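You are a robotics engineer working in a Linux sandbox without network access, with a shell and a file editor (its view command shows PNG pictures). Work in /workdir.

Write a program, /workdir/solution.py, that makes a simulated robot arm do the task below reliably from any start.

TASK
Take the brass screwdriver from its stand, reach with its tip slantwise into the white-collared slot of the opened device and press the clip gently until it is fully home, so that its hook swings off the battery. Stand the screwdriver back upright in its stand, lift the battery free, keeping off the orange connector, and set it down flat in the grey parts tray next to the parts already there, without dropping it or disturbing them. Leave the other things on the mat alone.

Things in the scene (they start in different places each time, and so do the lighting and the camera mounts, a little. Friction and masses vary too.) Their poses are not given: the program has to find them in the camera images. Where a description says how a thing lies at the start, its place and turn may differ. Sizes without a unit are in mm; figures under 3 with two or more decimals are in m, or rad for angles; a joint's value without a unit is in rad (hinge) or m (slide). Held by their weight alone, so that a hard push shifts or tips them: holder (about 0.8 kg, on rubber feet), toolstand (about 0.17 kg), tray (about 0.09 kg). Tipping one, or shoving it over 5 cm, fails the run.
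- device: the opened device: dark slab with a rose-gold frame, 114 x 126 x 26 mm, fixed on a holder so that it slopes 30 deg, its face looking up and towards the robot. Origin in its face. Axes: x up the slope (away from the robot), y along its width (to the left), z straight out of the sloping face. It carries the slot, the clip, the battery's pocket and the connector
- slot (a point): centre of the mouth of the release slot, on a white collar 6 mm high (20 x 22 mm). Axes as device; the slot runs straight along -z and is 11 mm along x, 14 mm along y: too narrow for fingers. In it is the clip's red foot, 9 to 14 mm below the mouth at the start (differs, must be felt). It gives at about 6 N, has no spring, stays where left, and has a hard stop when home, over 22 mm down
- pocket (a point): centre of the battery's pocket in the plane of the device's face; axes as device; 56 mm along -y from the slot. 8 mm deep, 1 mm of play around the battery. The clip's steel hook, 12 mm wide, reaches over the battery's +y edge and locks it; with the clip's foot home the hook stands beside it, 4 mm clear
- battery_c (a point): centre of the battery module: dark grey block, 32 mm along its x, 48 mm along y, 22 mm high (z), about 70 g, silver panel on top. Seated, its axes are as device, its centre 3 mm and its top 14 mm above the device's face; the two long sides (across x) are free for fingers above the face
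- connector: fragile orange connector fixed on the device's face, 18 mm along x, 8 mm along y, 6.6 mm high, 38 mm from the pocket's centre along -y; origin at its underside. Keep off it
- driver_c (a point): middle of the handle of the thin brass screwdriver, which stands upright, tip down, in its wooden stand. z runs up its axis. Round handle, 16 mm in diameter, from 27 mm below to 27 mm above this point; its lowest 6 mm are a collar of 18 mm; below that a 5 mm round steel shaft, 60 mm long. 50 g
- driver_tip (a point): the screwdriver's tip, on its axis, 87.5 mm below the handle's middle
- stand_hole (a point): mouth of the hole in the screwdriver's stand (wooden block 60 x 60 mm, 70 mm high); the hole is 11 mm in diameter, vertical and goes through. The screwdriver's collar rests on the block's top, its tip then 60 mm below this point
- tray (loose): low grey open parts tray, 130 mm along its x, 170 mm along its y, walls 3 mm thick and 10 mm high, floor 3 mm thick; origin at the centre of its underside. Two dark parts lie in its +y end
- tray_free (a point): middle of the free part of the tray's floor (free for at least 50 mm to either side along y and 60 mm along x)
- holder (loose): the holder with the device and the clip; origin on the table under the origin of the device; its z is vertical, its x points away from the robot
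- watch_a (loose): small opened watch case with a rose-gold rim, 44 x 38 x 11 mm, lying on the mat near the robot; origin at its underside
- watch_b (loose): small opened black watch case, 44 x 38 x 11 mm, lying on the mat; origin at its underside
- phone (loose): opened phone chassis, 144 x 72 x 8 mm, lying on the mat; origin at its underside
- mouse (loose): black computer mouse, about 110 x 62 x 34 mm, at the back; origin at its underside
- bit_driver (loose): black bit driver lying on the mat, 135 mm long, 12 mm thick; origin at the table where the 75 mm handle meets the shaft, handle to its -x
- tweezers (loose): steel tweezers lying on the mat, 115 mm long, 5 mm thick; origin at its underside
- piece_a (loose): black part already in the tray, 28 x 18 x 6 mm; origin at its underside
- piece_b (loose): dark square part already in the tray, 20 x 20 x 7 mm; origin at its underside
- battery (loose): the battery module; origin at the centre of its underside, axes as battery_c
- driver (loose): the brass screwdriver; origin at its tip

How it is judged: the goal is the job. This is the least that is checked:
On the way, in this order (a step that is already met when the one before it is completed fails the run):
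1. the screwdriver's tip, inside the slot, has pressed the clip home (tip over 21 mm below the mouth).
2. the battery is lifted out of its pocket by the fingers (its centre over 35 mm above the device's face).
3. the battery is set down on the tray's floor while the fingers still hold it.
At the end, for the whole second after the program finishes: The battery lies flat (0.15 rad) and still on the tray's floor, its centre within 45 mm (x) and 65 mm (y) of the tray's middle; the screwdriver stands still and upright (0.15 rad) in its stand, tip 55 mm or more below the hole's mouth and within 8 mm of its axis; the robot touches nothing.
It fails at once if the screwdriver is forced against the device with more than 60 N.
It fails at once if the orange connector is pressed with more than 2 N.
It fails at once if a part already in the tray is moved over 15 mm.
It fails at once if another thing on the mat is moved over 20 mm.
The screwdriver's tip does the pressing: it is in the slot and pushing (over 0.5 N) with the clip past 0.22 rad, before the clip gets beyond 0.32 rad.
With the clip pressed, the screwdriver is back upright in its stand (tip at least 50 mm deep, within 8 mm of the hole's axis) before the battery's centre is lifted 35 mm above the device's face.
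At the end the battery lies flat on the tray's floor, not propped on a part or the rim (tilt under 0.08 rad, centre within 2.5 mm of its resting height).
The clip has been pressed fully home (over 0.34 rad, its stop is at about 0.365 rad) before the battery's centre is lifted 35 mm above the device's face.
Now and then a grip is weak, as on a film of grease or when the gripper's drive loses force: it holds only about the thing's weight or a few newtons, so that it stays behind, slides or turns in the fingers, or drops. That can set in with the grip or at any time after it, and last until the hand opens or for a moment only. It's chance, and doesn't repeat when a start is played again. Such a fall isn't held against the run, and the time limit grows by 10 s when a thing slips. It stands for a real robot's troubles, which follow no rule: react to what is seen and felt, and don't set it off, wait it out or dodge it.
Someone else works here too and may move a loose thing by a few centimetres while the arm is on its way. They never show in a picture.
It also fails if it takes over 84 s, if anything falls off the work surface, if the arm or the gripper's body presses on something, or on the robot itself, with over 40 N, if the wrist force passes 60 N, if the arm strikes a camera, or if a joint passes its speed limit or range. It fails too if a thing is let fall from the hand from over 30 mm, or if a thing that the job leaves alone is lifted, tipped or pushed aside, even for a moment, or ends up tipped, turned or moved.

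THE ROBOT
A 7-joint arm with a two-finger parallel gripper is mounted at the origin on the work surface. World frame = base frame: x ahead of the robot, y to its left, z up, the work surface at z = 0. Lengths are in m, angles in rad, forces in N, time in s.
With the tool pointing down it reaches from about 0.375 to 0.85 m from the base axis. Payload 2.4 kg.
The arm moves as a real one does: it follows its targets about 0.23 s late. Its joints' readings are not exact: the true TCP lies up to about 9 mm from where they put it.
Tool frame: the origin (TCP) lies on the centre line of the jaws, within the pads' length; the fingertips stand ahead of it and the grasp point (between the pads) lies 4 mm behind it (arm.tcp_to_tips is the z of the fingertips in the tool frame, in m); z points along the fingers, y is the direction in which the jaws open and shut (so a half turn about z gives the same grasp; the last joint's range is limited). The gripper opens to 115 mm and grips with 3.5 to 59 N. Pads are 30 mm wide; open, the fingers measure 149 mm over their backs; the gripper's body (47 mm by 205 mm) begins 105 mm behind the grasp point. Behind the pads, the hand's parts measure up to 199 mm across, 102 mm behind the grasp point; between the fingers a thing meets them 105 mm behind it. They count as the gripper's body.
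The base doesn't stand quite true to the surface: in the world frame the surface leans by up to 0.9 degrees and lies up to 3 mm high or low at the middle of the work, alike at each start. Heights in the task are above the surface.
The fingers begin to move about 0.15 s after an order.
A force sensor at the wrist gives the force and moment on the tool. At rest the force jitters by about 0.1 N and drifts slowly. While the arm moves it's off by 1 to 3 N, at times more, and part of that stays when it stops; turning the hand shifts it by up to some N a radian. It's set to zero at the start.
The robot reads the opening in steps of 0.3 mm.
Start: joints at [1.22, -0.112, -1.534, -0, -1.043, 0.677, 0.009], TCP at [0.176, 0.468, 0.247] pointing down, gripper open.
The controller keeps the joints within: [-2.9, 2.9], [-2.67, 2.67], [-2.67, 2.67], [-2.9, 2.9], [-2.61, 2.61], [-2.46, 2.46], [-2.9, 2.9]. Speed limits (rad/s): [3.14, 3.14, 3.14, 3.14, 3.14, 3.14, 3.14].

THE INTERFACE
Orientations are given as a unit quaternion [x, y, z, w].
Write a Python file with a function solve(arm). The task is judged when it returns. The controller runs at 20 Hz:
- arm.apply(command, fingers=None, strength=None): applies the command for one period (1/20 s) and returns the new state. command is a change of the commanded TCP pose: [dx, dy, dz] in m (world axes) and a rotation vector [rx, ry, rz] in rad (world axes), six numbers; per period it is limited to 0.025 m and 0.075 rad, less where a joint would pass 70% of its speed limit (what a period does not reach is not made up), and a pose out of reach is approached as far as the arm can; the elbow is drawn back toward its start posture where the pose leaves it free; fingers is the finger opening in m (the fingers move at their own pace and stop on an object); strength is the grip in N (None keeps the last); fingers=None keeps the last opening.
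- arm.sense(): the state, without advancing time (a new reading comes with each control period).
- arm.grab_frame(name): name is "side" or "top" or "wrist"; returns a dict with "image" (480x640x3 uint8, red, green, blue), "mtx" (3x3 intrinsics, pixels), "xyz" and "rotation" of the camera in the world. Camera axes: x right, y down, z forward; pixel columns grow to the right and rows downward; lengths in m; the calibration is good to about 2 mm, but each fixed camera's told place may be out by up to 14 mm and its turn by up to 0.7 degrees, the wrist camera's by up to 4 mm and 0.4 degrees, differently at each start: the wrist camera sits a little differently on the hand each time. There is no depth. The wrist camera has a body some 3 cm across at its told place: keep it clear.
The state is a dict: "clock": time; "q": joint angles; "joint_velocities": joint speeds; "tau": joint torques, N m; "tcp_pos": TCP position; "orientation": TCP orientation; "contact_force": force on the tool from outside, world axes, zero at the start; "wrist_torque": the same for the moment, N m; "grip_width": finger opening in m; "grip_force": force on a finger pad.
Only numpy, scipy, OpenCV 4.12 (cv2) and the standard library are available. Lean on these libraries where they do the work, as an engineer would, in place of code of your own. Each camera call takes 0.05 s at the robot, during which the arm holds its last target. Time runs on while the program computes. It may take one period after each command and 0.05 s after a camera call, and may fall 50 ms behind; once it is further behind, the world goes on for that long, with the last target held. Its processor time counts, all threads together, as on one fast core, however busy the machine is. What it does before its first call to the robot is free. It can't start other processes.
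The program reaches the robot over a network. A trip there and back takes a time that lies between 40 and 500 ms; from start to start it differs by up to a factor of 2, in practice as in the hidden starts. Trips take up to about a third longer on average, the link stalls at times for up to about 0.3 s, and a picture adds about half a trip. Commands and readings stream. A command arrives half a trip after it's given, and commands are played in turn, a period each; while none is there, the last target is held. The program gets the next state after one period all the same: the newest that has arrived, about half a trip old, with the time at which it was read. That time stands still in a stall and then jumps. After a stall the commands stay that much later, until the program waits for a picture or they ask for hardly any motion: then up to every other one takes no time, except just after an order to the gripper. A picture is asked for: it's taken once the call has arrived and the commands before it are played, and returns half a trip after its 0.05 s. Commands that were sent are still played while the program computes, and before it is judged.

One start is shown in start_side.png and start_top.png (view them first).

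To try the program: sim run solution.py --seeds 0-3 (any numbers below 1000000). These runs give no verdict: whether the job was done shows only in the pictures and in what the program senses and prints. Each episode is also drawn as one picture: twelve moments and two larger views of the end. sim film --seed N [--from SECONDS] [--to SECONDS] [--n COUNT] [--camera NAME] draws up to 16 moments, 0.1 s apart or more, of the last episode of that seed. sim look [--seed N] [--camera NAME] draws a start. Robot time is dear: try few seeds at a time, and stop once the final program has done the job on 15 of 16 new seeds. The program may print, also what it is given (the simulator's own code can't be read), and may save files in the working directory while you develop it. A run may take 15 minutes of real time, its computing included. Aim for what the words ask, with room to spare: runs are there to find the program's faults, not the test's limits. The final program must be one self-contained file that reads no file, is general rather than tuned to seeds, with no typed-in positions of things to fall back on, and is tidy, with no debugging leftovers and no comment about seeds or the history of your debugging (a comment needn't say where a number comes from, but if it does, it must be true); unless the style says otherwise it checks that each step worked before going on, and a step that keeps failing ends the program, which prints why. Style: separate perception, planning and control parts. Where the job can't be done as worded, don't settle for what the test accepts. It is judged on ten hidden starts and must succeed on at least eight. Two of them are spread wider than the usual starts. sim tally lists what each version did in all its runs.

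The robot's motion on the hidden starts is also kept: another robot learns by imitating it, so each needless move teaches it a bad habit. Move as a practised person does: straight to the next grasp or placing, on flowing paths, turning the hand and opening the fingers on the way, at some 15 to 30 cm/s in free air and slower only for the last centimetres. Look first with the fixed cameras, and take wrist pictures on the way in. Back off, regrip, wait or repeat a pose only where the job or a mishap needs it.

View /workdir/start_side.png

View /workdir/start_top.png

```bash
cd /workdir; ls -la; sim --help; sim run --help; sim look --help; sim film --help; nproc; python3 -V
```

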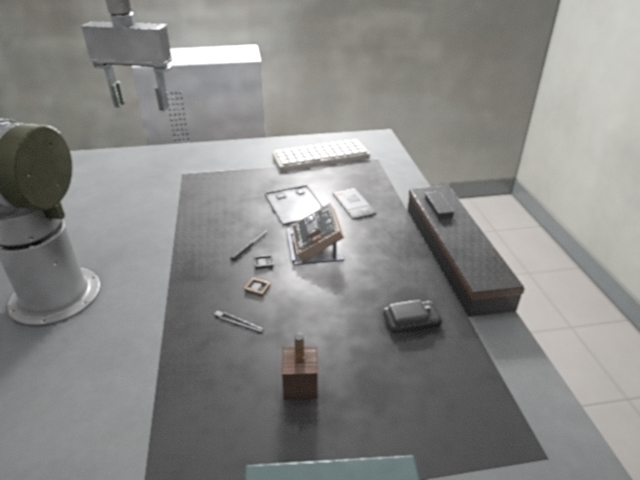

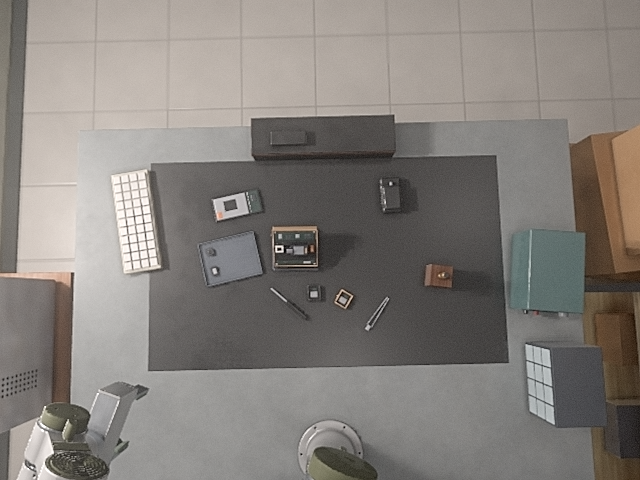

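```text
total 768
drwxr-xr-x  3 agent agent   4096 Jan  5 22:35 .
drwxr-xr-x 23 root  root    4096 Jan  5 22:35 ..
drwxr-xr-x  2 agent agent   4096 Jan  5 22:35 pics
-rw-r--r--  1 agent agent 348503 Jan  1  1970 start_side.png
-rw-r--r--  1 agent agent 417838 Jan  1  1970 start_top.png
usage: sim [-h] {run,look,film,tally} ...

positional arguments:
  {run,look,film,tally}

options:
  -h, --help            show this help message and exit
usage: sim run [-h] [--seeds SEEDS] [--film] program

positional arguments:
  program

options:
  -h, --help     show this help message and exit
  --seeds SEEDS
  --film
usage: sim look [-h] [--seed SEED] [--camera CAMERA]

options:
  -h, --help       show this help message and exit
  --seed SEED
  --camera CAMERA
usage: sim film [-h] [--seed SEED] [--from START] [--to STOP] [--n N]
                [--camera CAMERA]

options:
  -h, --help       show this help message and exit
  --seed SEED
  --from START
  --to STOP
  --n N
  --camera CAMERA
4
Python 3.13.15
```

```bash
cd /workdir; sim tally; for s in 0 1; do sim look --seed $s; done; sim look --seed 0 --camera wrist; ls -la pics; python3 -c "import cv2, scipy, numpy; print(cv2.__version__, scipy.__version__, numpy.__version__)"; pip list 2>/dev/null
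```

```text
no runs yet
picture: /workdir/pics/look_1.png
picture: /workdir/pics/look_2.png
picture: /workdir/pics/look_3.png
total 1064
drwxr-xr-x 2 agent agent   4096 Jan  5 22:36 .
drwxr-xr-x 3 agent agent   4096 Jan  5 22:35 ..
-rw-r--r-- 1 agent agent 357295 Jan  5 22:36 look_1.png
-rw-r--r-- 1 agent agent 347029 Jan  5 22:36 look_2.png
-rw-r--r-- 1 agent agent 370634 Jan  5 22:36 look_3.png
4.12.0 1.16.1 2.3.5
```

View /workdir/pics/look_1.png

View /workdir/pics/look_2.png

View /workdir/pics/look_3.png

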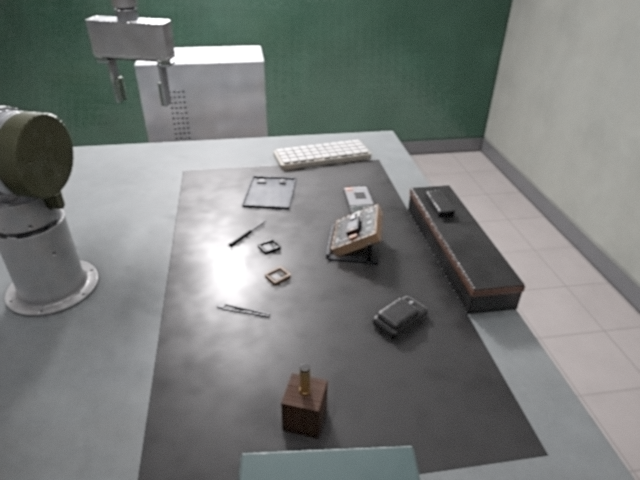

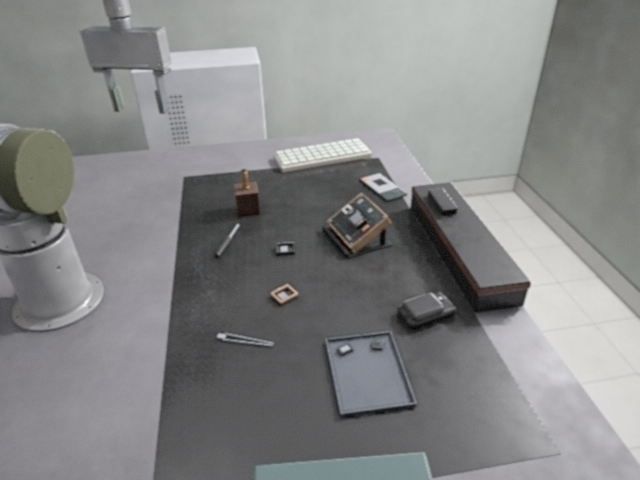

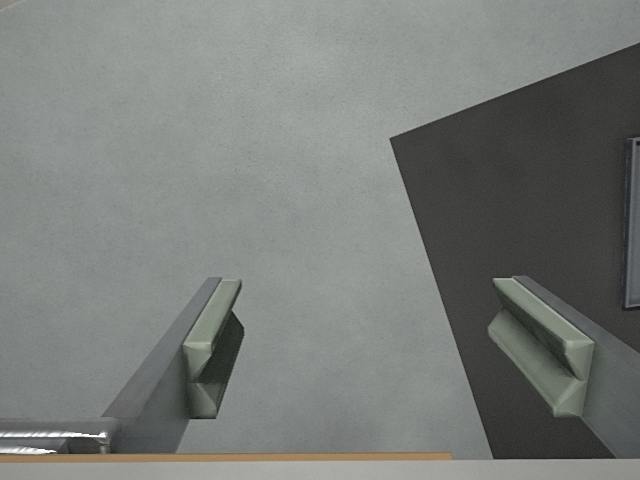

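```bash
cd /workdir; mkdir -p dev data; cat > dev/probe.py <<'E'
import numpy as np, pickle, time, os
def solve(arm):
    np.set_printoptions(precision=4, suppress=True)
    s=arm.sense(); print(s); print(arm.tcp_to_tips, [a for a in dir(arm) if not a.startswith('_')])
    fr={}
    for n in ("top","side","wrist"):
        f=arm.grab_frame(n); fr[n]=f
        print(n,{k:v for k,v in f.items() if k!='image'}, arm.sense()['clock'])
    for i in range(4):
        print(arm.apply([0]*6)['clock'])
    k=len([f for f in os.listdir('/workdir/data') if f.startswith('start')])
    pickle.dump((s,fr),open(f'/workdir/data/start_{int(time.time()*1000)%10**8}.pkl','wb'))
E
time sim run dev/probe.py --seeds 0-3; ls data pics
```

```text
seed 0: ran (2.5 s)
  peaks (forces smoothed over 0.04 s; joint_speed as a share of its limit): {'wrist_N': 0.06, 'joint_speed': 0.0}
  printed:
    {'clock': 0.0, 'q': array([ 1.2199, -0.1063, -1.5337,  0.    , -1.0458,  0.6769,  0.0088]), 'joint_velocities': array([-0.001 , -0.0003,  0.    ,  0.0004,  0.0009,  0.0008,  0.0001]), 'tau': array([ -0.4278, -34.2021,  48.5358,  -4.1443,   2.925 ,   0.0299,
             0.0654]), 'tcp_pos': array([0.1754, 0.4663, 0.2434]), 'orientation': array([-0.5692,  0.8222, -0.0024, -0.0035]), 'contact_force': array([0., 0., 0.]), 'wrist_torque': array([-0.0017, -0.0011, -0.0026]), 'grip_force': 0.0, 'grip_width': 0.11543999999999999}
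    0.008 ['IKError', 'apply', 'grab_frame', 'sense', 'tcp_to_tips']
    top {'mtx': array([[476.8508,   0.    , 320.1122],
           [  0.    , 476.8508, 245.803 ],
           [  0.    ,   0.    ,   1.    ]]), 'xyz': array([0.4568, 0.0111, 1.3965]), 'rotation': array([-0.7016,  0.7109, -0.0341,  0.035 ])} 0.2
    side {'mtx': array([[506.5606,   0.    , 318.946 ],
           [  0.    , 506.5606, 230.5143],
           [  0.    ,   0.    ,   1.    ]]), 'xyz': array([ 0.4419, -0.9247,  0.7093]), 'rotation': array([ 0.8786, -0.0695,  0.0322, -0.4715])} 0.5333
    wrist {'mtx': array([[442.4112,   0.    , 318.1353],
           [  0.    , 442.4112, 240.5437],
           [  0.    ,   0.    ,   1.    ]]), 'xyz': array([0.1853, 0.5504, 0.4265]), 'rotation': array([ 0.9749, -0.178 , -0.024 ,  0.1316])} 0.8333
    0.8917
    0.95
    0.9833
    1.0417
seed 1: ran (2.21 s)
  peaks (forces smoothed over 0.04 s; joint_speed as a share of its limit): {'wrist_N': 0.06, 'joint_speed': 0.0}
  printed:
    {'clock': 0.0, 'q': array([ 1.2199, -0.1063, -1.5337,  0.    , -1.0458,  0.6769,  0.0088]), 'joint_velocities': array([-0.0008,  0.0002,  0.0026,  0.0015,  0.001 , -0.0002,  0.0005]), 'tau': array([ -0.4183, -34.1313,  48.5698,  -4.06  ,   2.9881,   0.0571,
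             0.0643]), 'tcp_pos': array([0.1754, 0.4663, 0.2434]), 'orientation': array([-0.5692,  0.8222, -0.0024, -0.0035]), 'contact_force': array([0., 0., 0.]), 'wrist_torque': array([ 0.0026, -0.0059,  0.0017]), 'grip_force': 0.0, 'grip_width': 0.11543999999999999}
    0.008 ['IKError', 'apply', 'grab_frame', 'sense', 'tcp_to_tips']
    top {'mtx': array([[476.8508,   0.    , 320.1122],
           [  0.    , 476.8508, 245.803 ],
           [  0.    ,   0.    ,   1.    ]]), 'xyz': array([0.4295, 0.0247, 1.4115]), 'rotation': array([-0.6988,  0.7133, -0.0339,  0.0413])} 0.15
    side {'mtx': array([[506.5606,   0.    , 318.946 ],
           [  0.    , 506.5606, 230.5143],
           [  0.    ,   0.    ,   1.    ]]), 'xyz': array([ 0.4418, -0.9113,  0.7247]), 'rotation': array([ 0.8811, -0.0861,  0.0248, -0.4643])} 0.375
    wrist {'mtx': array([[442.4112,   0.    , 318.1353],
           [  0.    , 442.4112, 240.5437],
           [  0.    ,   0.    ,   1.    ]]), 'xyz': array([0.1853, 0.5504, 0.4265]), 'rotation': array([ 0.9749, -0.178 , -0.024 ,  0.1316])} 0.5917
    0.6417
    0.6917
    0.7333
    0.7917
seed 2: ran (2.35 s)
  peaks (forces smoothed over 0.04 s; joint_speed as a share of its limit): {'wrist_N': 0.06, 'joint_speed': 0.0}
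  printed:
    {'clock': 0.0, 'q': array([ 1.2199, -0.1063, -1.5337,  0.    , -1.0458,  0.6769,  0.0088]), 'joint_velocities': array([ 0.0011,  0.0007,  0.0019, -0.0006,  0.0009, -0.0009,  0.    ]), 'tau': array([ -0.4291, -34.1963,  48.464 ,  -4.1451,   2.9444,   0.0347,
            -0.0112]), 'tcp_pos': array([0.1753, 0.4663, 0.2434]), 'orientation': array([-0.5692,  0.8222, -0.0024, -0.0035]), 'contact_force': array([0., 0., 0.]), 'wrist_torque': array([ 0.0006,  0.0034, -0.0018]), 'grip_force': 0.0, 'grip_width': 0.11543999999999999}
    0.008 ['IKError', 'apply', 'grab_frame', 'sense', 'tcp_to_tips']
    top {'mtx': array([[476.8508,   0.    , 320.1122],
           [  0.    , 476.8508, 245.803 ],
           [  0.    ,   0.    ,   1.    ]]), 'xyz': array([0.4481, 0.0377, 1.4256]), 'rotation': array([ 0.7112, -0.701 ,  0.0437, -0.0314])} 0.2417
    side {'mtx': array([[506.5606,   0.    , 318.946 ],
           [  0.    , 506.5606, 230.5143],
           [  0.    ,   0.    ,   1.    ]]), 'xyz': array([ 0.4405, -0.9025,  0.7479]), 'rotation': array([ 0.8863, -0.0738,  0.0407, -0.4553])} 0.4833
    wrist {'mtx': array([[442.4112,   0.    , 318.1353],
           [  0.    , 442.4112, 240.5437],
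           [  0.    ,   0.    ,   1.    ]]), 'xyz': array([0.1853, 0.5504, 0.4265]), 'rotation': array([ 0.9749, -0.178 , -0.024 ,  0.1316])} 0.7167
    0.7667
    0.8167
    0.8667
    0.9167
seed 3: ran (2.22 s)
  peaks (forces smoothed over 0.04 s; joint_speed as a share of its limit): {'wrist_N': 0.06, 'joint_speed': 0.0}
  printed:
    {'clock': 0.0, 'q': array([ 1.2199, -0.1063, -1.5337,  0.    , -1.0458,  0.6769,  0.0088]), 'joint_velocities': array([ 0.0004,  0.001 ,  0.0009, -0.0003,  0.0002, -0.002 , -0.0001]), 'tau': array([ -0.3572, -34.1661,  48.5009,  -4.2098,   2.9426,   0.0758,
             0.0791]), 'tcp_pos': array([0.1754, 0.4663, 0.2434]), 'orientation': array([-0.5692,  0.8222, -0.0024, -0.0035]), 'contact_force': array([0., 0., 0.]), 'wrist_torque': array([-0.0017, -0.0024, -0.0036]), 'grip_force': 0.0, 'grip_width': 0.11543999999999999}
    0.008 ['IKError', 'apply', 'grab_frame', 'sense', 'tcp_to_tips']
    top {'mtx': array([[476.8508,   0.    , 320.1122],
           [  0.    , 476.8508, 245.803 ],
           [  0.    ,   0.    ,   1.    ]]), 'xyz': array([0.4602, 0.0214, 1.4247]), 'rotation': array([ 0.7148, -0.6983,  0.0249, -0.029 ])} 0.1583
    side {'mtx': array([[506.5606,   0.    , 318.946 ],
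           [  0.    , 506.5606, 230.5143],
           [  0.    ,   0.    ,   1.    ]]), 'xyz': array([ 0.4213, -0.8932,  0.714 ]), 'rotation': array([ 0.8817, -0.0736,  0.0398, -0.4644])} 0.3833
    wrist {'mtx': array([[442.4112,   0.    , 318.1353],
           [  0.    , 442.4112, 240.5437],
           [  0.    ,   0.    ,   1.    ]]), 'xyz': array([0.1853, 0.5504, 0.4265]), 'rotation': array([ 0.9749, -0.178 , -0.024 ,  0.1316])} 0.6
    0.6417
    0.7
    0.7417
    0.8
seed 0 drawn, picture: /workdir/pics/film_4_0.png
seed 1 drawn, picture: /workdir/pics/film_4_1.png
seed 2 drawn, picture: /workdir/pics/film_4_2.png
seed 3 drawn, picture: /workdir/pics/film_4_3.png
4 run
data:
start_88605940.pkl
start_88606102.pkl
start_88606745.pkl
start_88606799.pkl

pics:
film_4_0.png
film_4_1.png
film_4_2.png
film_4_3.png
look_1.png
look_2.png
look_3.png

real	0m6.464s
user	0m0.025s
sys	0m0.008s
```

```bash
cd /workdir; cat > dev/a.py <<'E'
import pickle,glob,numpy as np,cv2
from scipy.spatial.transform import Rotation as R
np.set_printoptions(precision=4,suppress=True)
ims=[]
for f in sorted(glob.glob('data/start*')):
    s,fr=pickle.load(open(f,'rb'))
    Rt=R.from_quat(s['orientation']);w=fr['wrist']
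    print(Rt.as_matrix(),Rt.inv().apply(w['xyz']-s['tcp_pos']),(Rt.inv()*R.from_quat(w['rotation'])).as_matrix())
    ims.append(cv2.resize(fr['top']['image'][140:380,130:530,::-1],None,fx=2.4,fy=2.4,interpolation=cv2.INTER_CUBIC))
cv2.imwrite('pics/a.png',np.vstack([np.hstack(ims[:2]),np.hstack(ims[2:])]))
E
python3 dev/a.py | head -8
```

View /workdir/pics/a.png

```text
[[-0.352  -0.936  -0.0029]
 [-0.936   0.352  -0.008 ]
 [ 0.0085 -0.     -1.    ]] [-0.0806  0.0203 -0.1837] [[ 0.0014  0.9664  0.257 ]
 [-1.      0.0014  0.0004]
 [-0.     -0.257   0.9664]]
[[-0.352  -0.936  -0.0029]
 [-0.936   0.352  -0.0079]
 [ 0.0085 -0.     -1.    ]] [-0.0806  0.0203 -0.1837] [[ 0.0014  0.9664  0.257 ]
```

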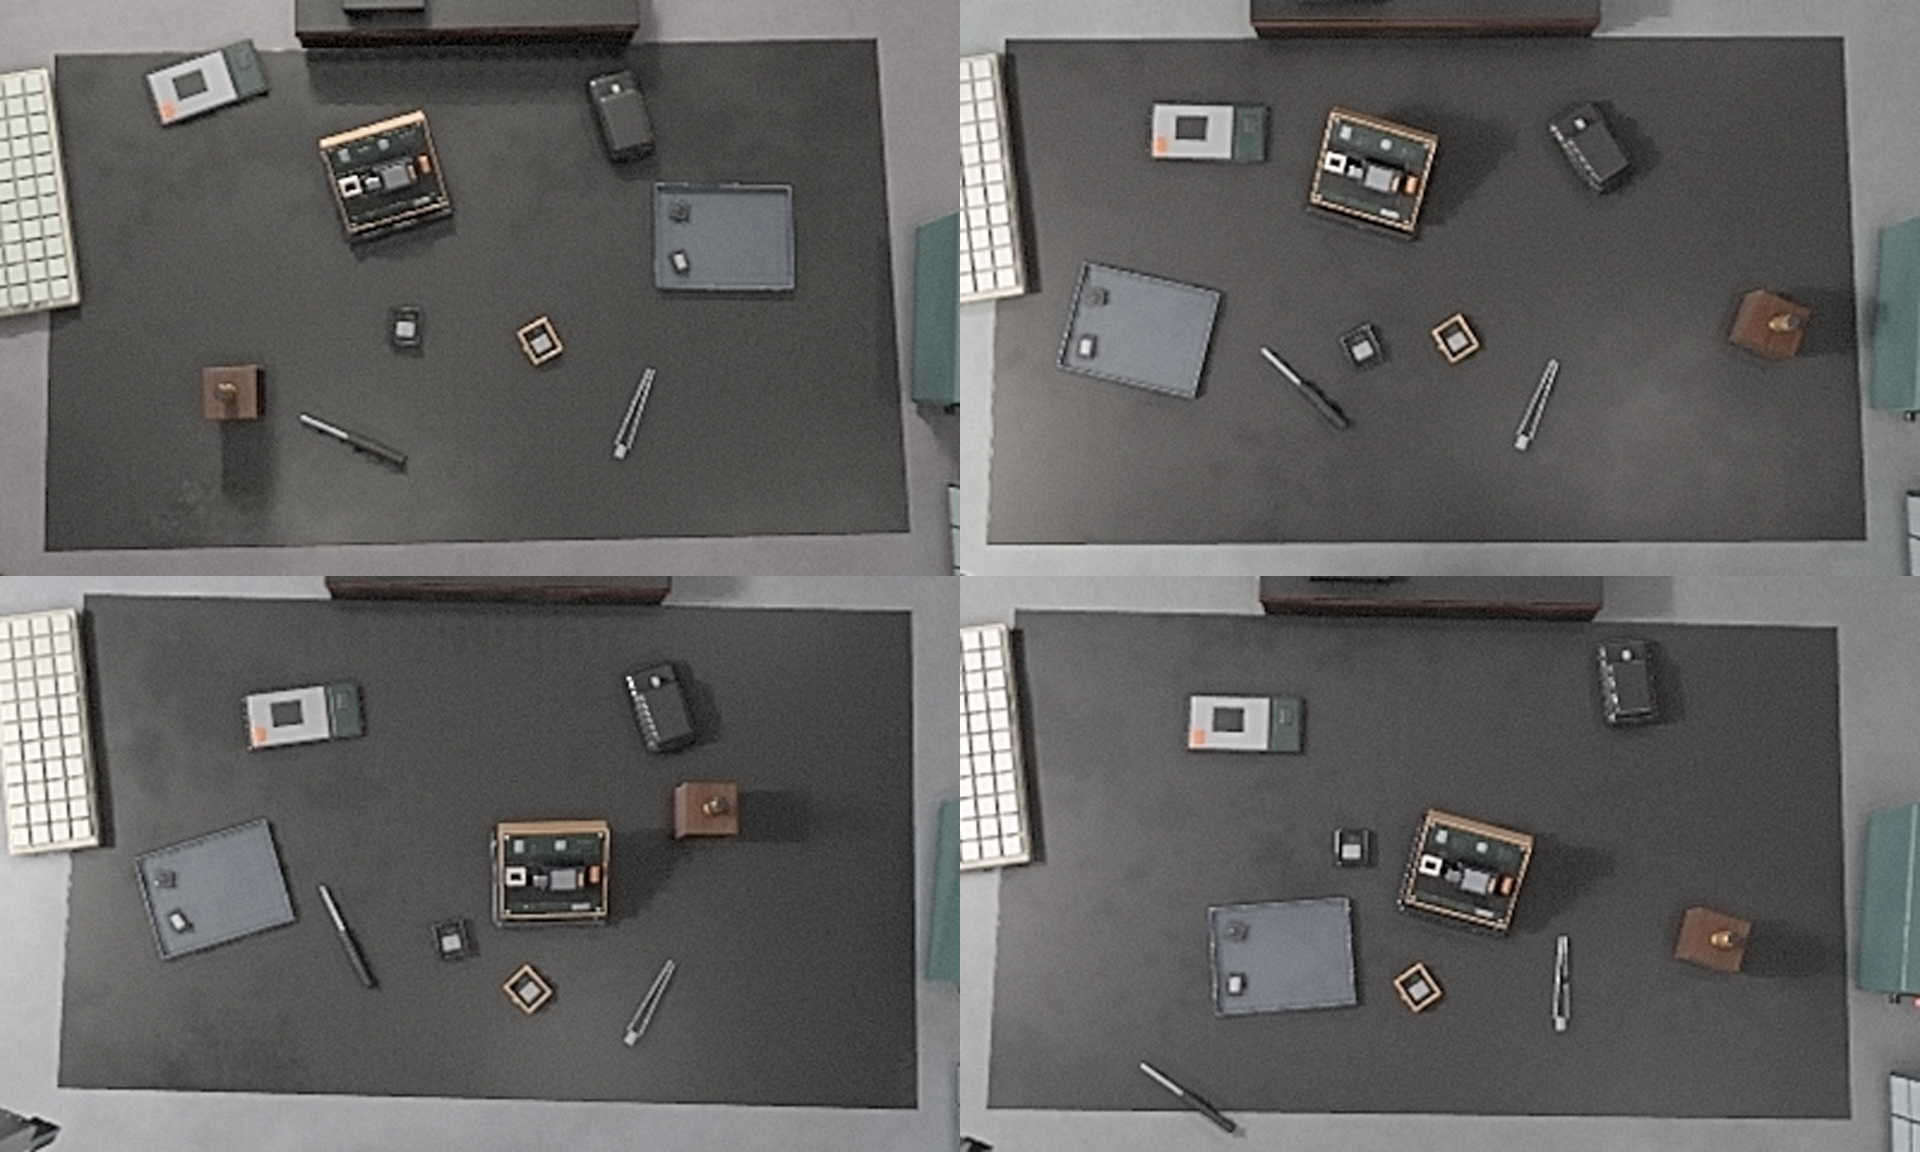

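```bash
cd /workdir; cat > dev/a.py <<'E'
import pickle,glob,numpy as np,cv2
ims=[]
for f in sorted(glob.glob('data/start*')):
    s,fr=pickle.load(open(f,'rb'))
    ims.append(cv2.resize(fr['wrist']['image'][250:480,140:640,::-1],None,fx=2,fy=2,interpolation=cv2.INTER_CUBIC))
cv2.imwrite('pics/a.png',np.vstack([np.hstack(ims[:2]),np.hstack(ims[2:])]))
E
python3 dev/a.py; sed -i '/print/d' dev/probe.py; cat > dev/probe.py <<'E'
import pickle
def solve(arm):
    s=arm.sense()
    fr={n:arm.grab_frame(n) for n in ("top","side","wrist")}
    k=int(abs(fr['top']['xyz'].sum())*1e7)%10**6
    print(k, arm.sense()['clock'])
    pickle.dump((s,fr),open(f'/workdir/data/start_{k}.pkl','wb'))
E
sim run dev/probe.py --seeds 4-23 | grep -A0 '^    '| xargs
```

View /workdir/pics/a.png

```text
539370 0.65 -- 787427 0.9417 -- 862526 0.725 -- 328111 0.7 -- 58852 0.7917 -- 949253 0.6667 -- 16754 0.6583 -- 753500 0.8083 -- 838134 0.6333 -- 142537 0.7 -- 51230 0.8417 -- 932073 0.8333 -- 560246 0.8083 -- 68459 0.775 -- 707958 0.575 -- 999496 0.925 -- 311518 0.6917 -- 149381 0.675 -- 334071 0.5667 -- 24253 0.6
```

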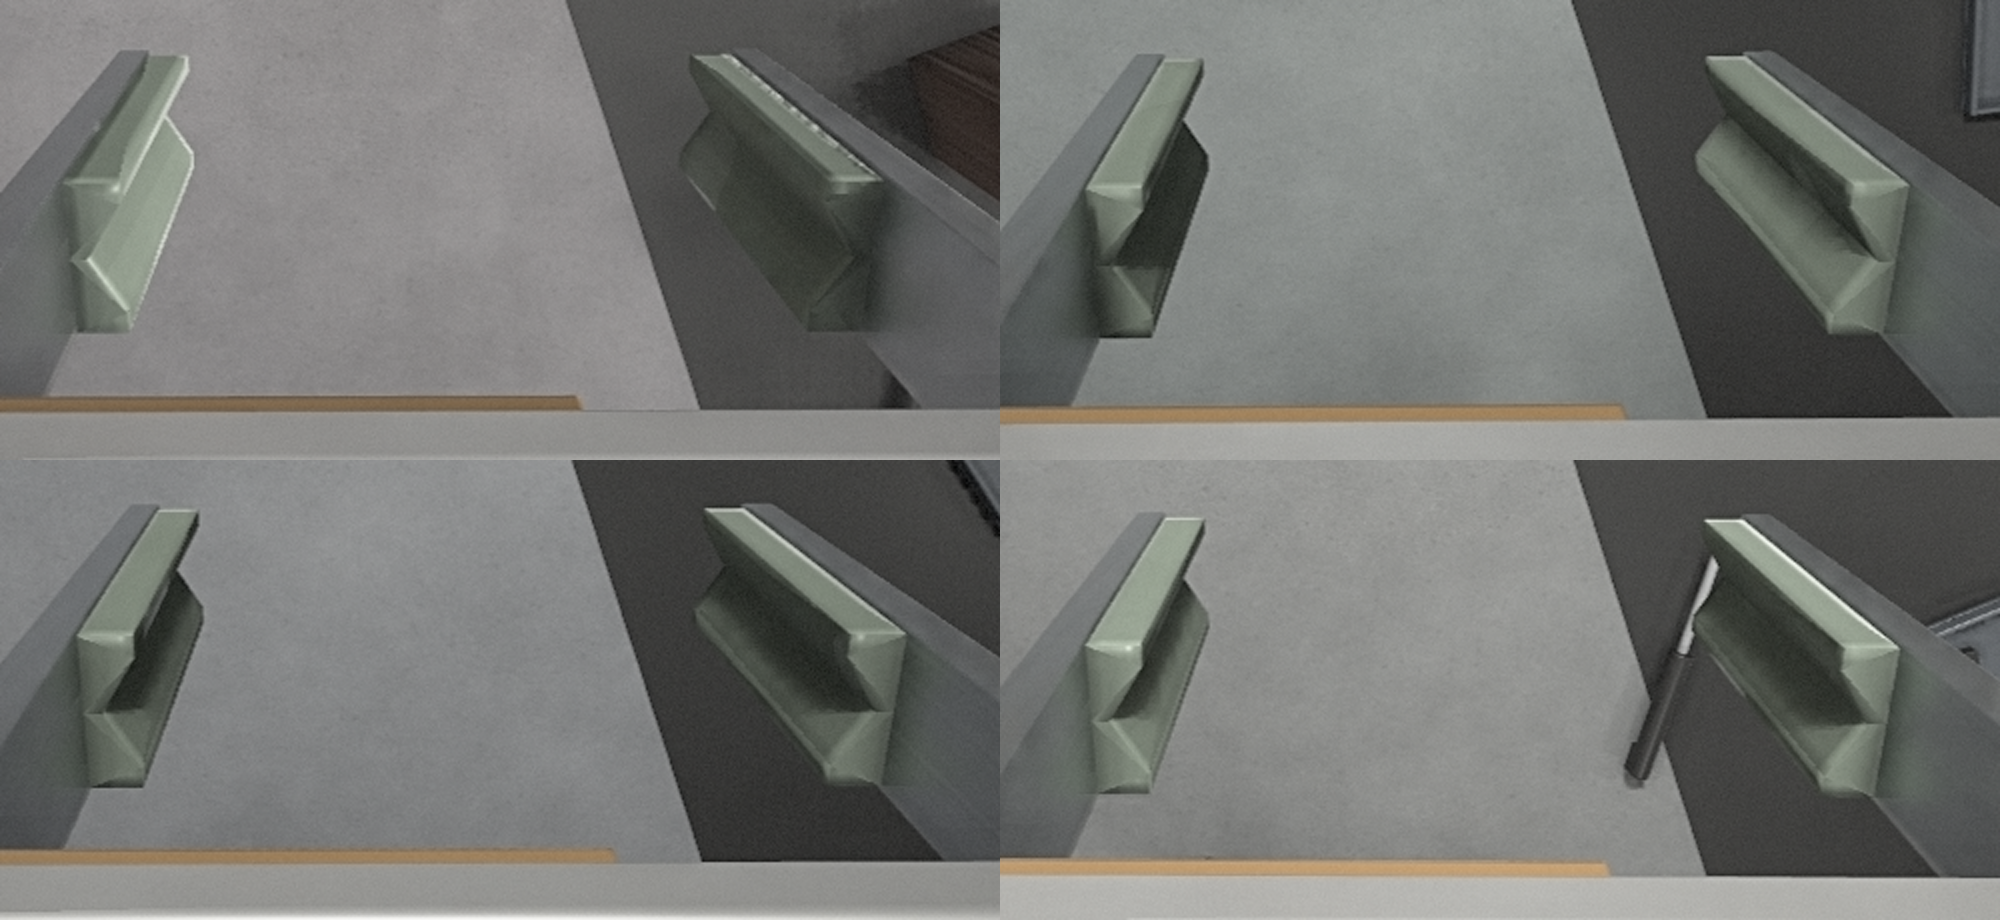

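```bash
cd /workdir; ls data | wc -l; cat > dev/a.py <<'E'
import pickle,glob,numpy as np,cv2
ims=[]
for f in sorted(glob.glob('data/start*')):
    s,fr=pickle.load(open(f,'rb'))
    ims.append(cv2.resize(fr['top']['image'][130:390,120:540,::-1],None,fx=1.15,fy=1.15,interpolation=cv2.INTER_CUBIC))
cv2.imwrite('pics/a.png',np.vstack([np.hstack(ims[i:i+4]) for i in range(0,24,4)]))
E
python3 dev/a.py
```

View /workdir/pics/a.png

```text
24
```

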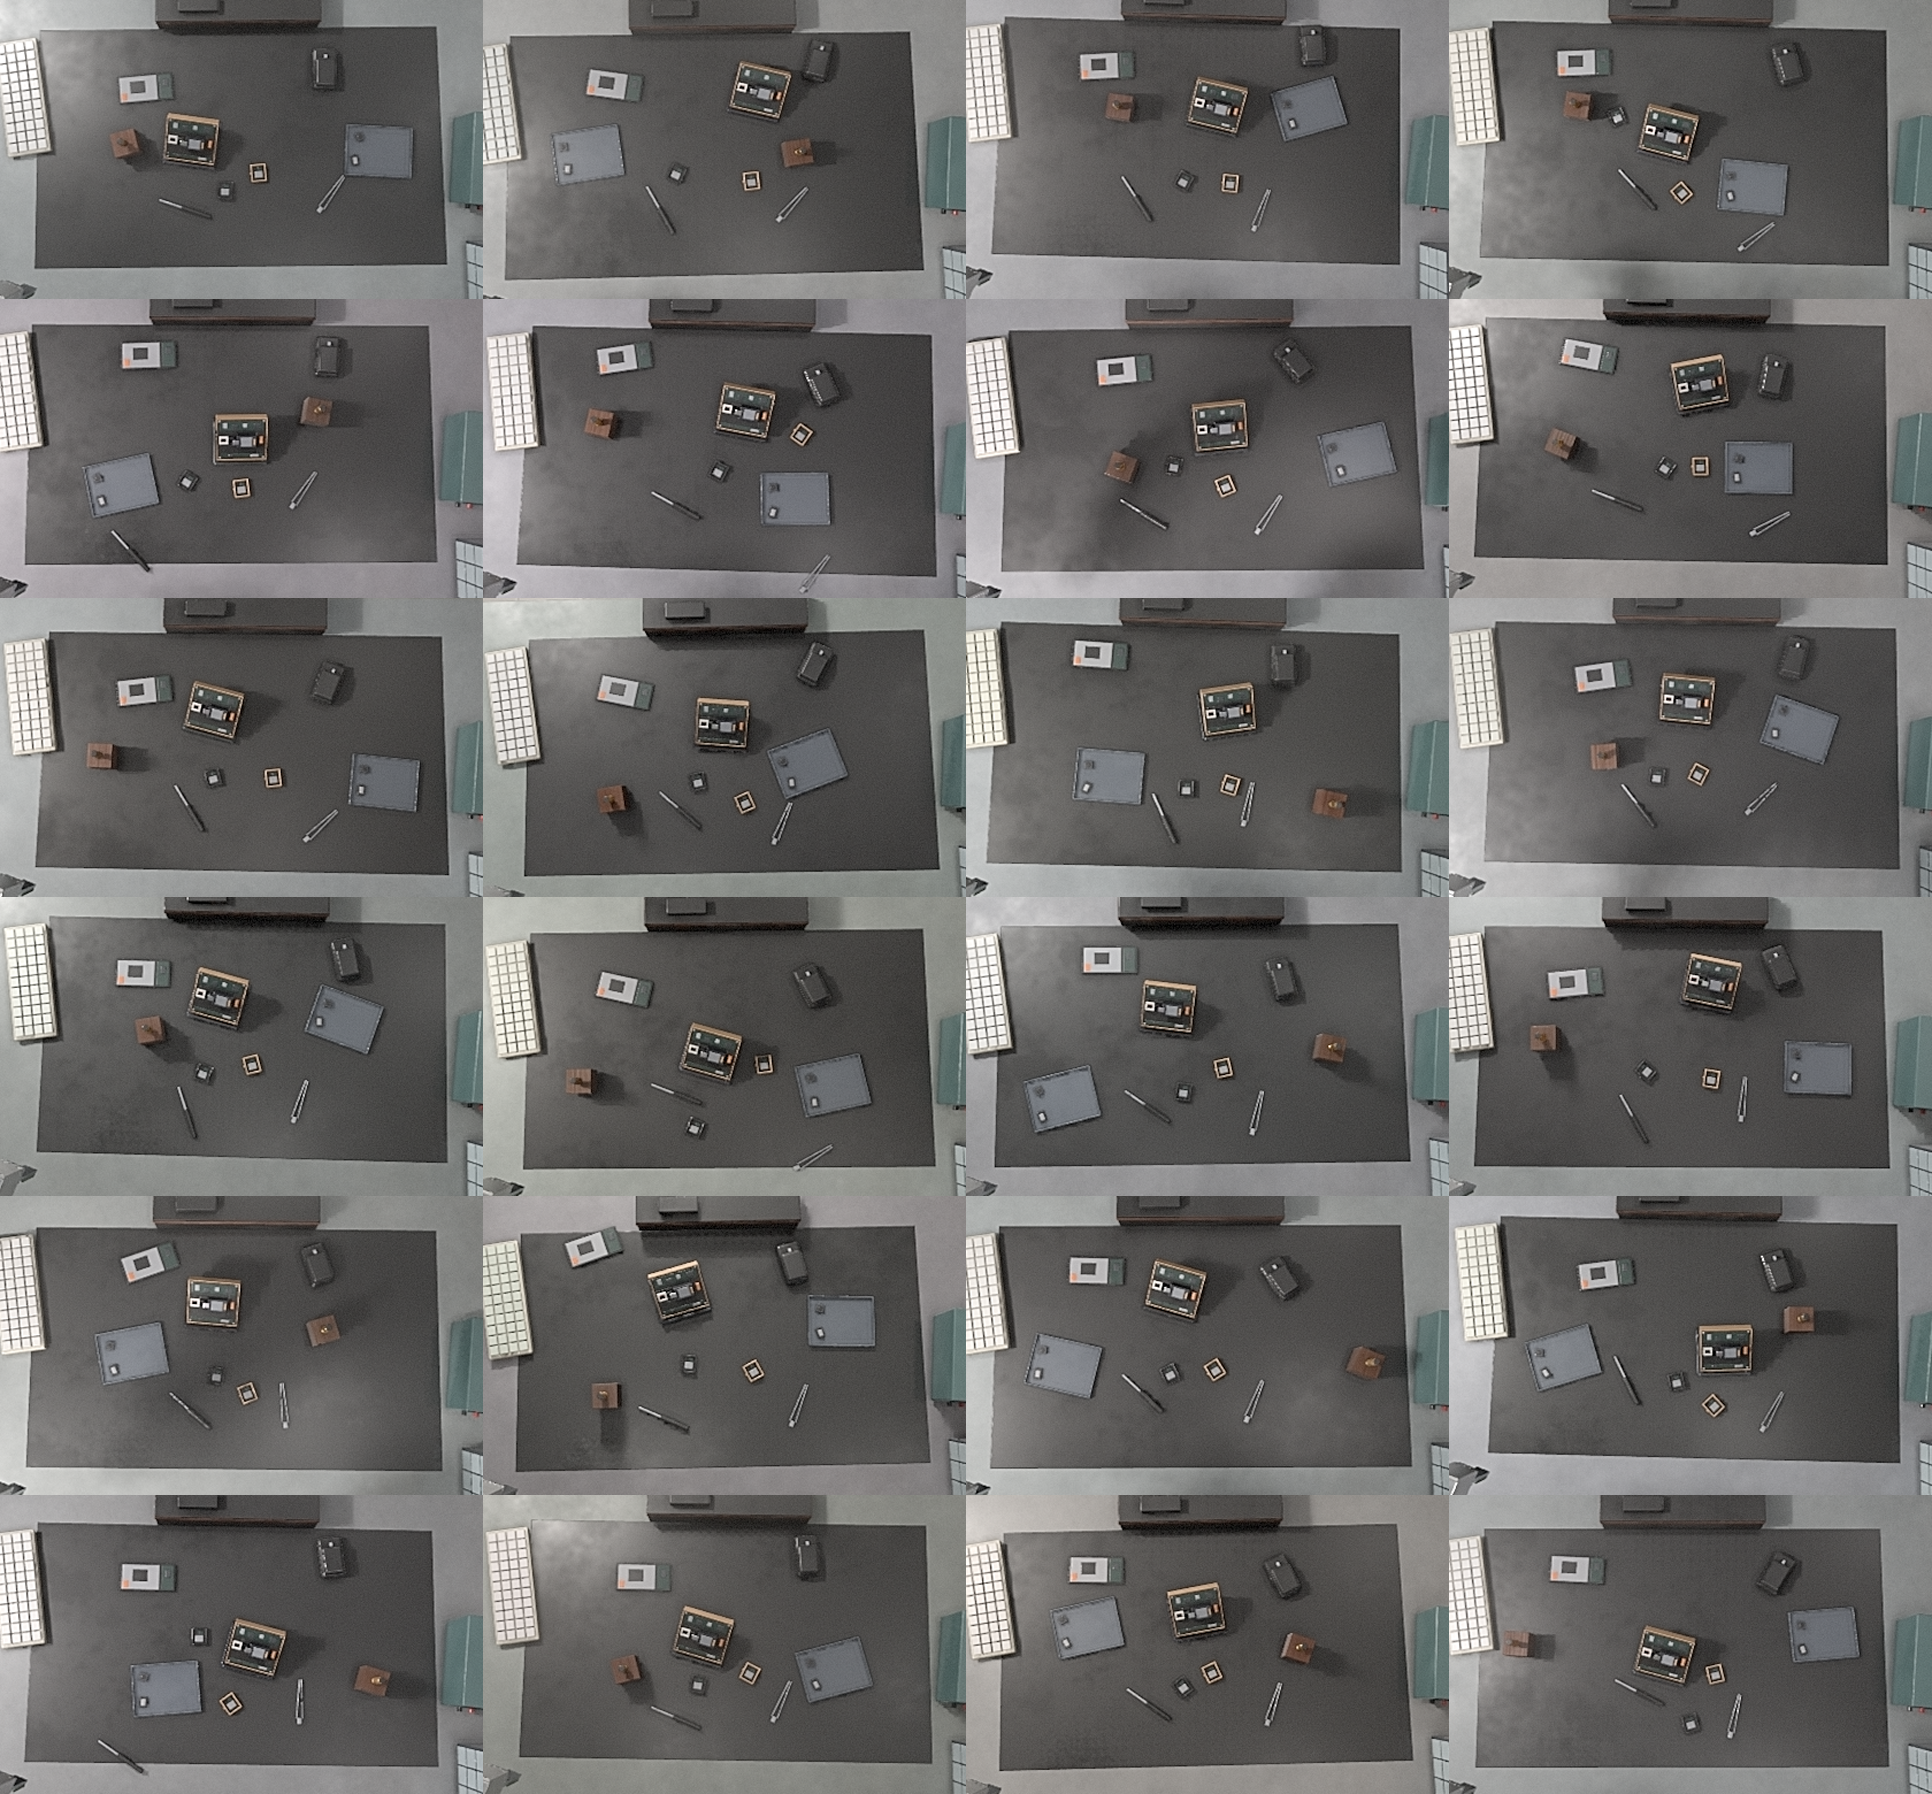

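```bash
cd /workdir; cat > dev/coarse.py <<'E'
import numpy as np,cv2
from scipy.spatial.transform import Rotation as Rot
def plan_view(f,z,x0=0.2,x1=0.92,y0=-0.56,y1=0.56,res=0.002):
    R=Rot.from_quat(f['rotation']).as_matrix()
    H=f['mtx']@R.T@np.column_stack([[res,0,0],[0,res,0],np.array([x0,y0,z])-f['xyz']])
    im=cv2.warpPerspective(f['image'],H,(int((x1-x0)/res),int((y1-y0)/res)),flags=cv2.INTER_LINEAR|cv2.WARP_INVERSE_MAP).astype(np.float32)
    im*= (lambda m:m.mean()/m)(np.median(im[::4,::4].reshape(-1,3),axis=0))
    return im,np.array([x0,y0]),res
def blobs(m,o,res):
    out=[]
    for c in cv2.findContours(m.astype(np.uint8),cv2.RETR_EXTERNAL,cv2.CHAIN_APPROX_SIMPLE)[0]:
        (u,v),(a,b),t=cv2.minAreaRect(c)
        if t>45:a,b,t=b,a,t-90
        if min(a,b)*res>0.035:
            x,y,w,h=cv2.boundingRect(c)
            out.append((o[0]+u*res,o[1]+v*res,a*res,b*res,t,m[y:y+h,x:x+w].sum()/(a*b)))
    return np.array(out)
def coarse(f):
    im,o,res=plan_view(f,0.075)
    g=cv2.GaussianBlur(im,(0,0),1)
    warm=(g[...,0]-g[...,2])/(g[...,0]+g[...,2]+20)
    B=blobs(cv2.morphologyEx((warm>0.08).astype(np.uint8),cv2.MORPH_CLOSE,np.ones((3,3))),o,res)
    dev=B[np.argmin(abs(B[:,2]-.11)+abs(B[:,3]-.128))]
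    st=B[np.argmin(abs(B[:,2]-.066)+abs(B[:,3]-.07)+0.1*abs(B[:,5]-.95))]
    im,o,res=plan_view(f,0.005)
    g=cv2.GaussianBlur(im,(0,0),2)
    cool=(g[...,2]-g[...,0])/(g[...,0]+g[...,2]+20)
    B=blobs(cool>0.03,o,res)
    tr=B[np.argmin(abs(B[:,2]-.13)+abs(B[:,3]-.17))]
    return dev,st,tr
if __name__=='__main__':
    import glob,pickle
    np.set_printoptions(precision=3,suppress=True,linewidth=200)
    for f in sorted(glob.glob('data/start*')):
        s,fr=pickle.load(open(f,'rb'));print(*coarse(fr['top']))
E
python3 dev/coarse.py
```

```text
[ 0.566  0.29   0.067  0.07  14.036  0.929] [ 0.566  0.29   0.067  0.07  14.036  0.929] [ 0.543 -0.351  0.134  0.176 -3.752  0.957]
[ 0.552 -0.189  0.068  0.079  7.765  0.936] [ 0.552 -0.189  0.068  0.079  7.765  0.936] [0.564 0.334 0.132 0.166 6.981 0.861]
[ 0.659 -0.065  0.164  0.089 44.474  0.29 ] [ 0.62   0.202  0.063  0.068 -7.125  0.938] [ 0.634 -0.278  0.131  0.174 16.991  0.956]
[ 0.594  0.008  0.166  0.088 40.073  0.296] [ 0.631  0.263  0.066  0.072 -5.711  0.942] [ 0.433 -0.179  0.134  0.175 -4.764  0.964]
[  0.586  -0.056   0.09    0.168 -35.87    0.304] [ 0.621 -0.224  0.063  0.066 -8.13   0.936] [ 0.435  0.271  0.135  0.176 12.339  0.958]
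[  0.666  -0.064   0.093   0.165 -40.192   0.255] [ 0.593  0.308  0.068  0.079 -8.13   0.922] [ 0.427 -0.175  0.131  0.172  2.045  0.956]
[  0.627  -0.05    0.088   0.168 -33.111   0.273] [  0.494   0.208   0.063   0.072 -24.444   0.909] [ 0.522 -0.374  0.13   0.173 11.611  0.934]
[ 0.686 -0.027  0.127  0.136 13.092  0.344] [  0.521   0.308   0.063   0.073 -23.962   0.895] [ 0.48  -0.183  0.134  0.173  1.219  0.967]
[0.516 0.346 0.064 0.076 0.    0.915] [0.516 0.346 0.064 0.076 0.    0.915] [ 0.457 -0.358  0.13   0.172 -6.116  0.942]
[0.424 0.27  0.068 0.077 9.462 0.932] [0.424 0.27  0.068 0.077 9.462 0.932] [ 0.503 -0.217  0.136  0.174 18.435  0.955]
[  0.672  -0.095   0.092   0.166 -27.216   0.276] [  0.413  -0.328   0.066   0.083 -12.095   0.951] [ 0.468  0.219  0.135  0.173 -3.366  0.971]
[  0.669   0.008   0.09    0.167 -39.898   0.267] [0.496 0.23  0.064 0.068 7.595 0.941] [  0.574  -0.258   0.134   0.175 -18.435   0.961]
[ 0.557  0.235  0.069  0.072 10.305  0.886] [ 0.557  0.235  0.069  0.072 10.305  0.886] [  0.603  -0.25    0.132   0.171 -19.026   0.952]
[ 0.541  0.007  0.168  0.086 37.147  0.342] [0.442 0.358 0.064 0.072 0.    0.891] [ 0.433 -0.272  0.134  0.175 11.689  0.957]
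[  0.68    0.075   0.041   0.137 -15.573   0.52 ] [  0.52   -0.308   0.07    0.076 -11.31    0.908] [ 0.411  0.356  0.134  0.174 12.995  0.955]
[0.561 0.349 0.062 0.07  0.    0.972] [0.561 0.349 0.062 0.07  0.    0.972] [ 0.492 -0.332  0.135  0.175 -1.909  0.967]
[  0.684   0.022   0.084   0.166 -41.878   0.238] [ 0.589 -0.224  0.065  0.067 18.435  0.929] [ 0.525  0.256  0.136  0.176 11.976  0.97 ]
[0.414 0.3   0.06  0.068 0.    0.975] [0.414 0.3   0.06  0.068 0.    0.975] [ 0.595 -0.292  0.134  0.175 -1.736  0.966]
[  0.688   0.061   0.127   0.139 -15.255   0.257] [  0.501  -0.395   0.073   0.081 -21.038   0.905] [  0.506   0.35    0.134   0.173 -13.241   0.95 ]
[  0.554  -0.105   0.087   0.166 -33.887   0.323] [ 0.593 -0.263  0.07   0.078  0.     0.949] [ 0.489  0.329  0.134  0.173 18.778  0.948]
[  0.471  -0.336   0.067   0.083 -14.036   0.935] [  0.471  -0.336   0.067   0.083 -14.036   0.935] [0.442 0.177 0.134 0.174 5.44  0.945]
[  0.553   0.065   0.124   0.137 -15.422   0.349] [ 0.464  0.252  0.066  0.07  15.945  0.947] [ 0.474 -0.269  0.133  0.173 15.422  0.956]
[0.644 0.021 0.126 0.137 8.531 0.281] [  0.539  -0.231   0.071   0.066 -19.983   0.95 ] [ 0.615  0.305  0.133  0.173 11.31   0.954]
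[ 0.561  0.027  0.164  0.086 39.611  0.34 ] [ 0.556  0.415  0.057  0.065 -3.576  0.897] [ 0.591 -0.348  0.132  0.173  4.764  0.957]
```

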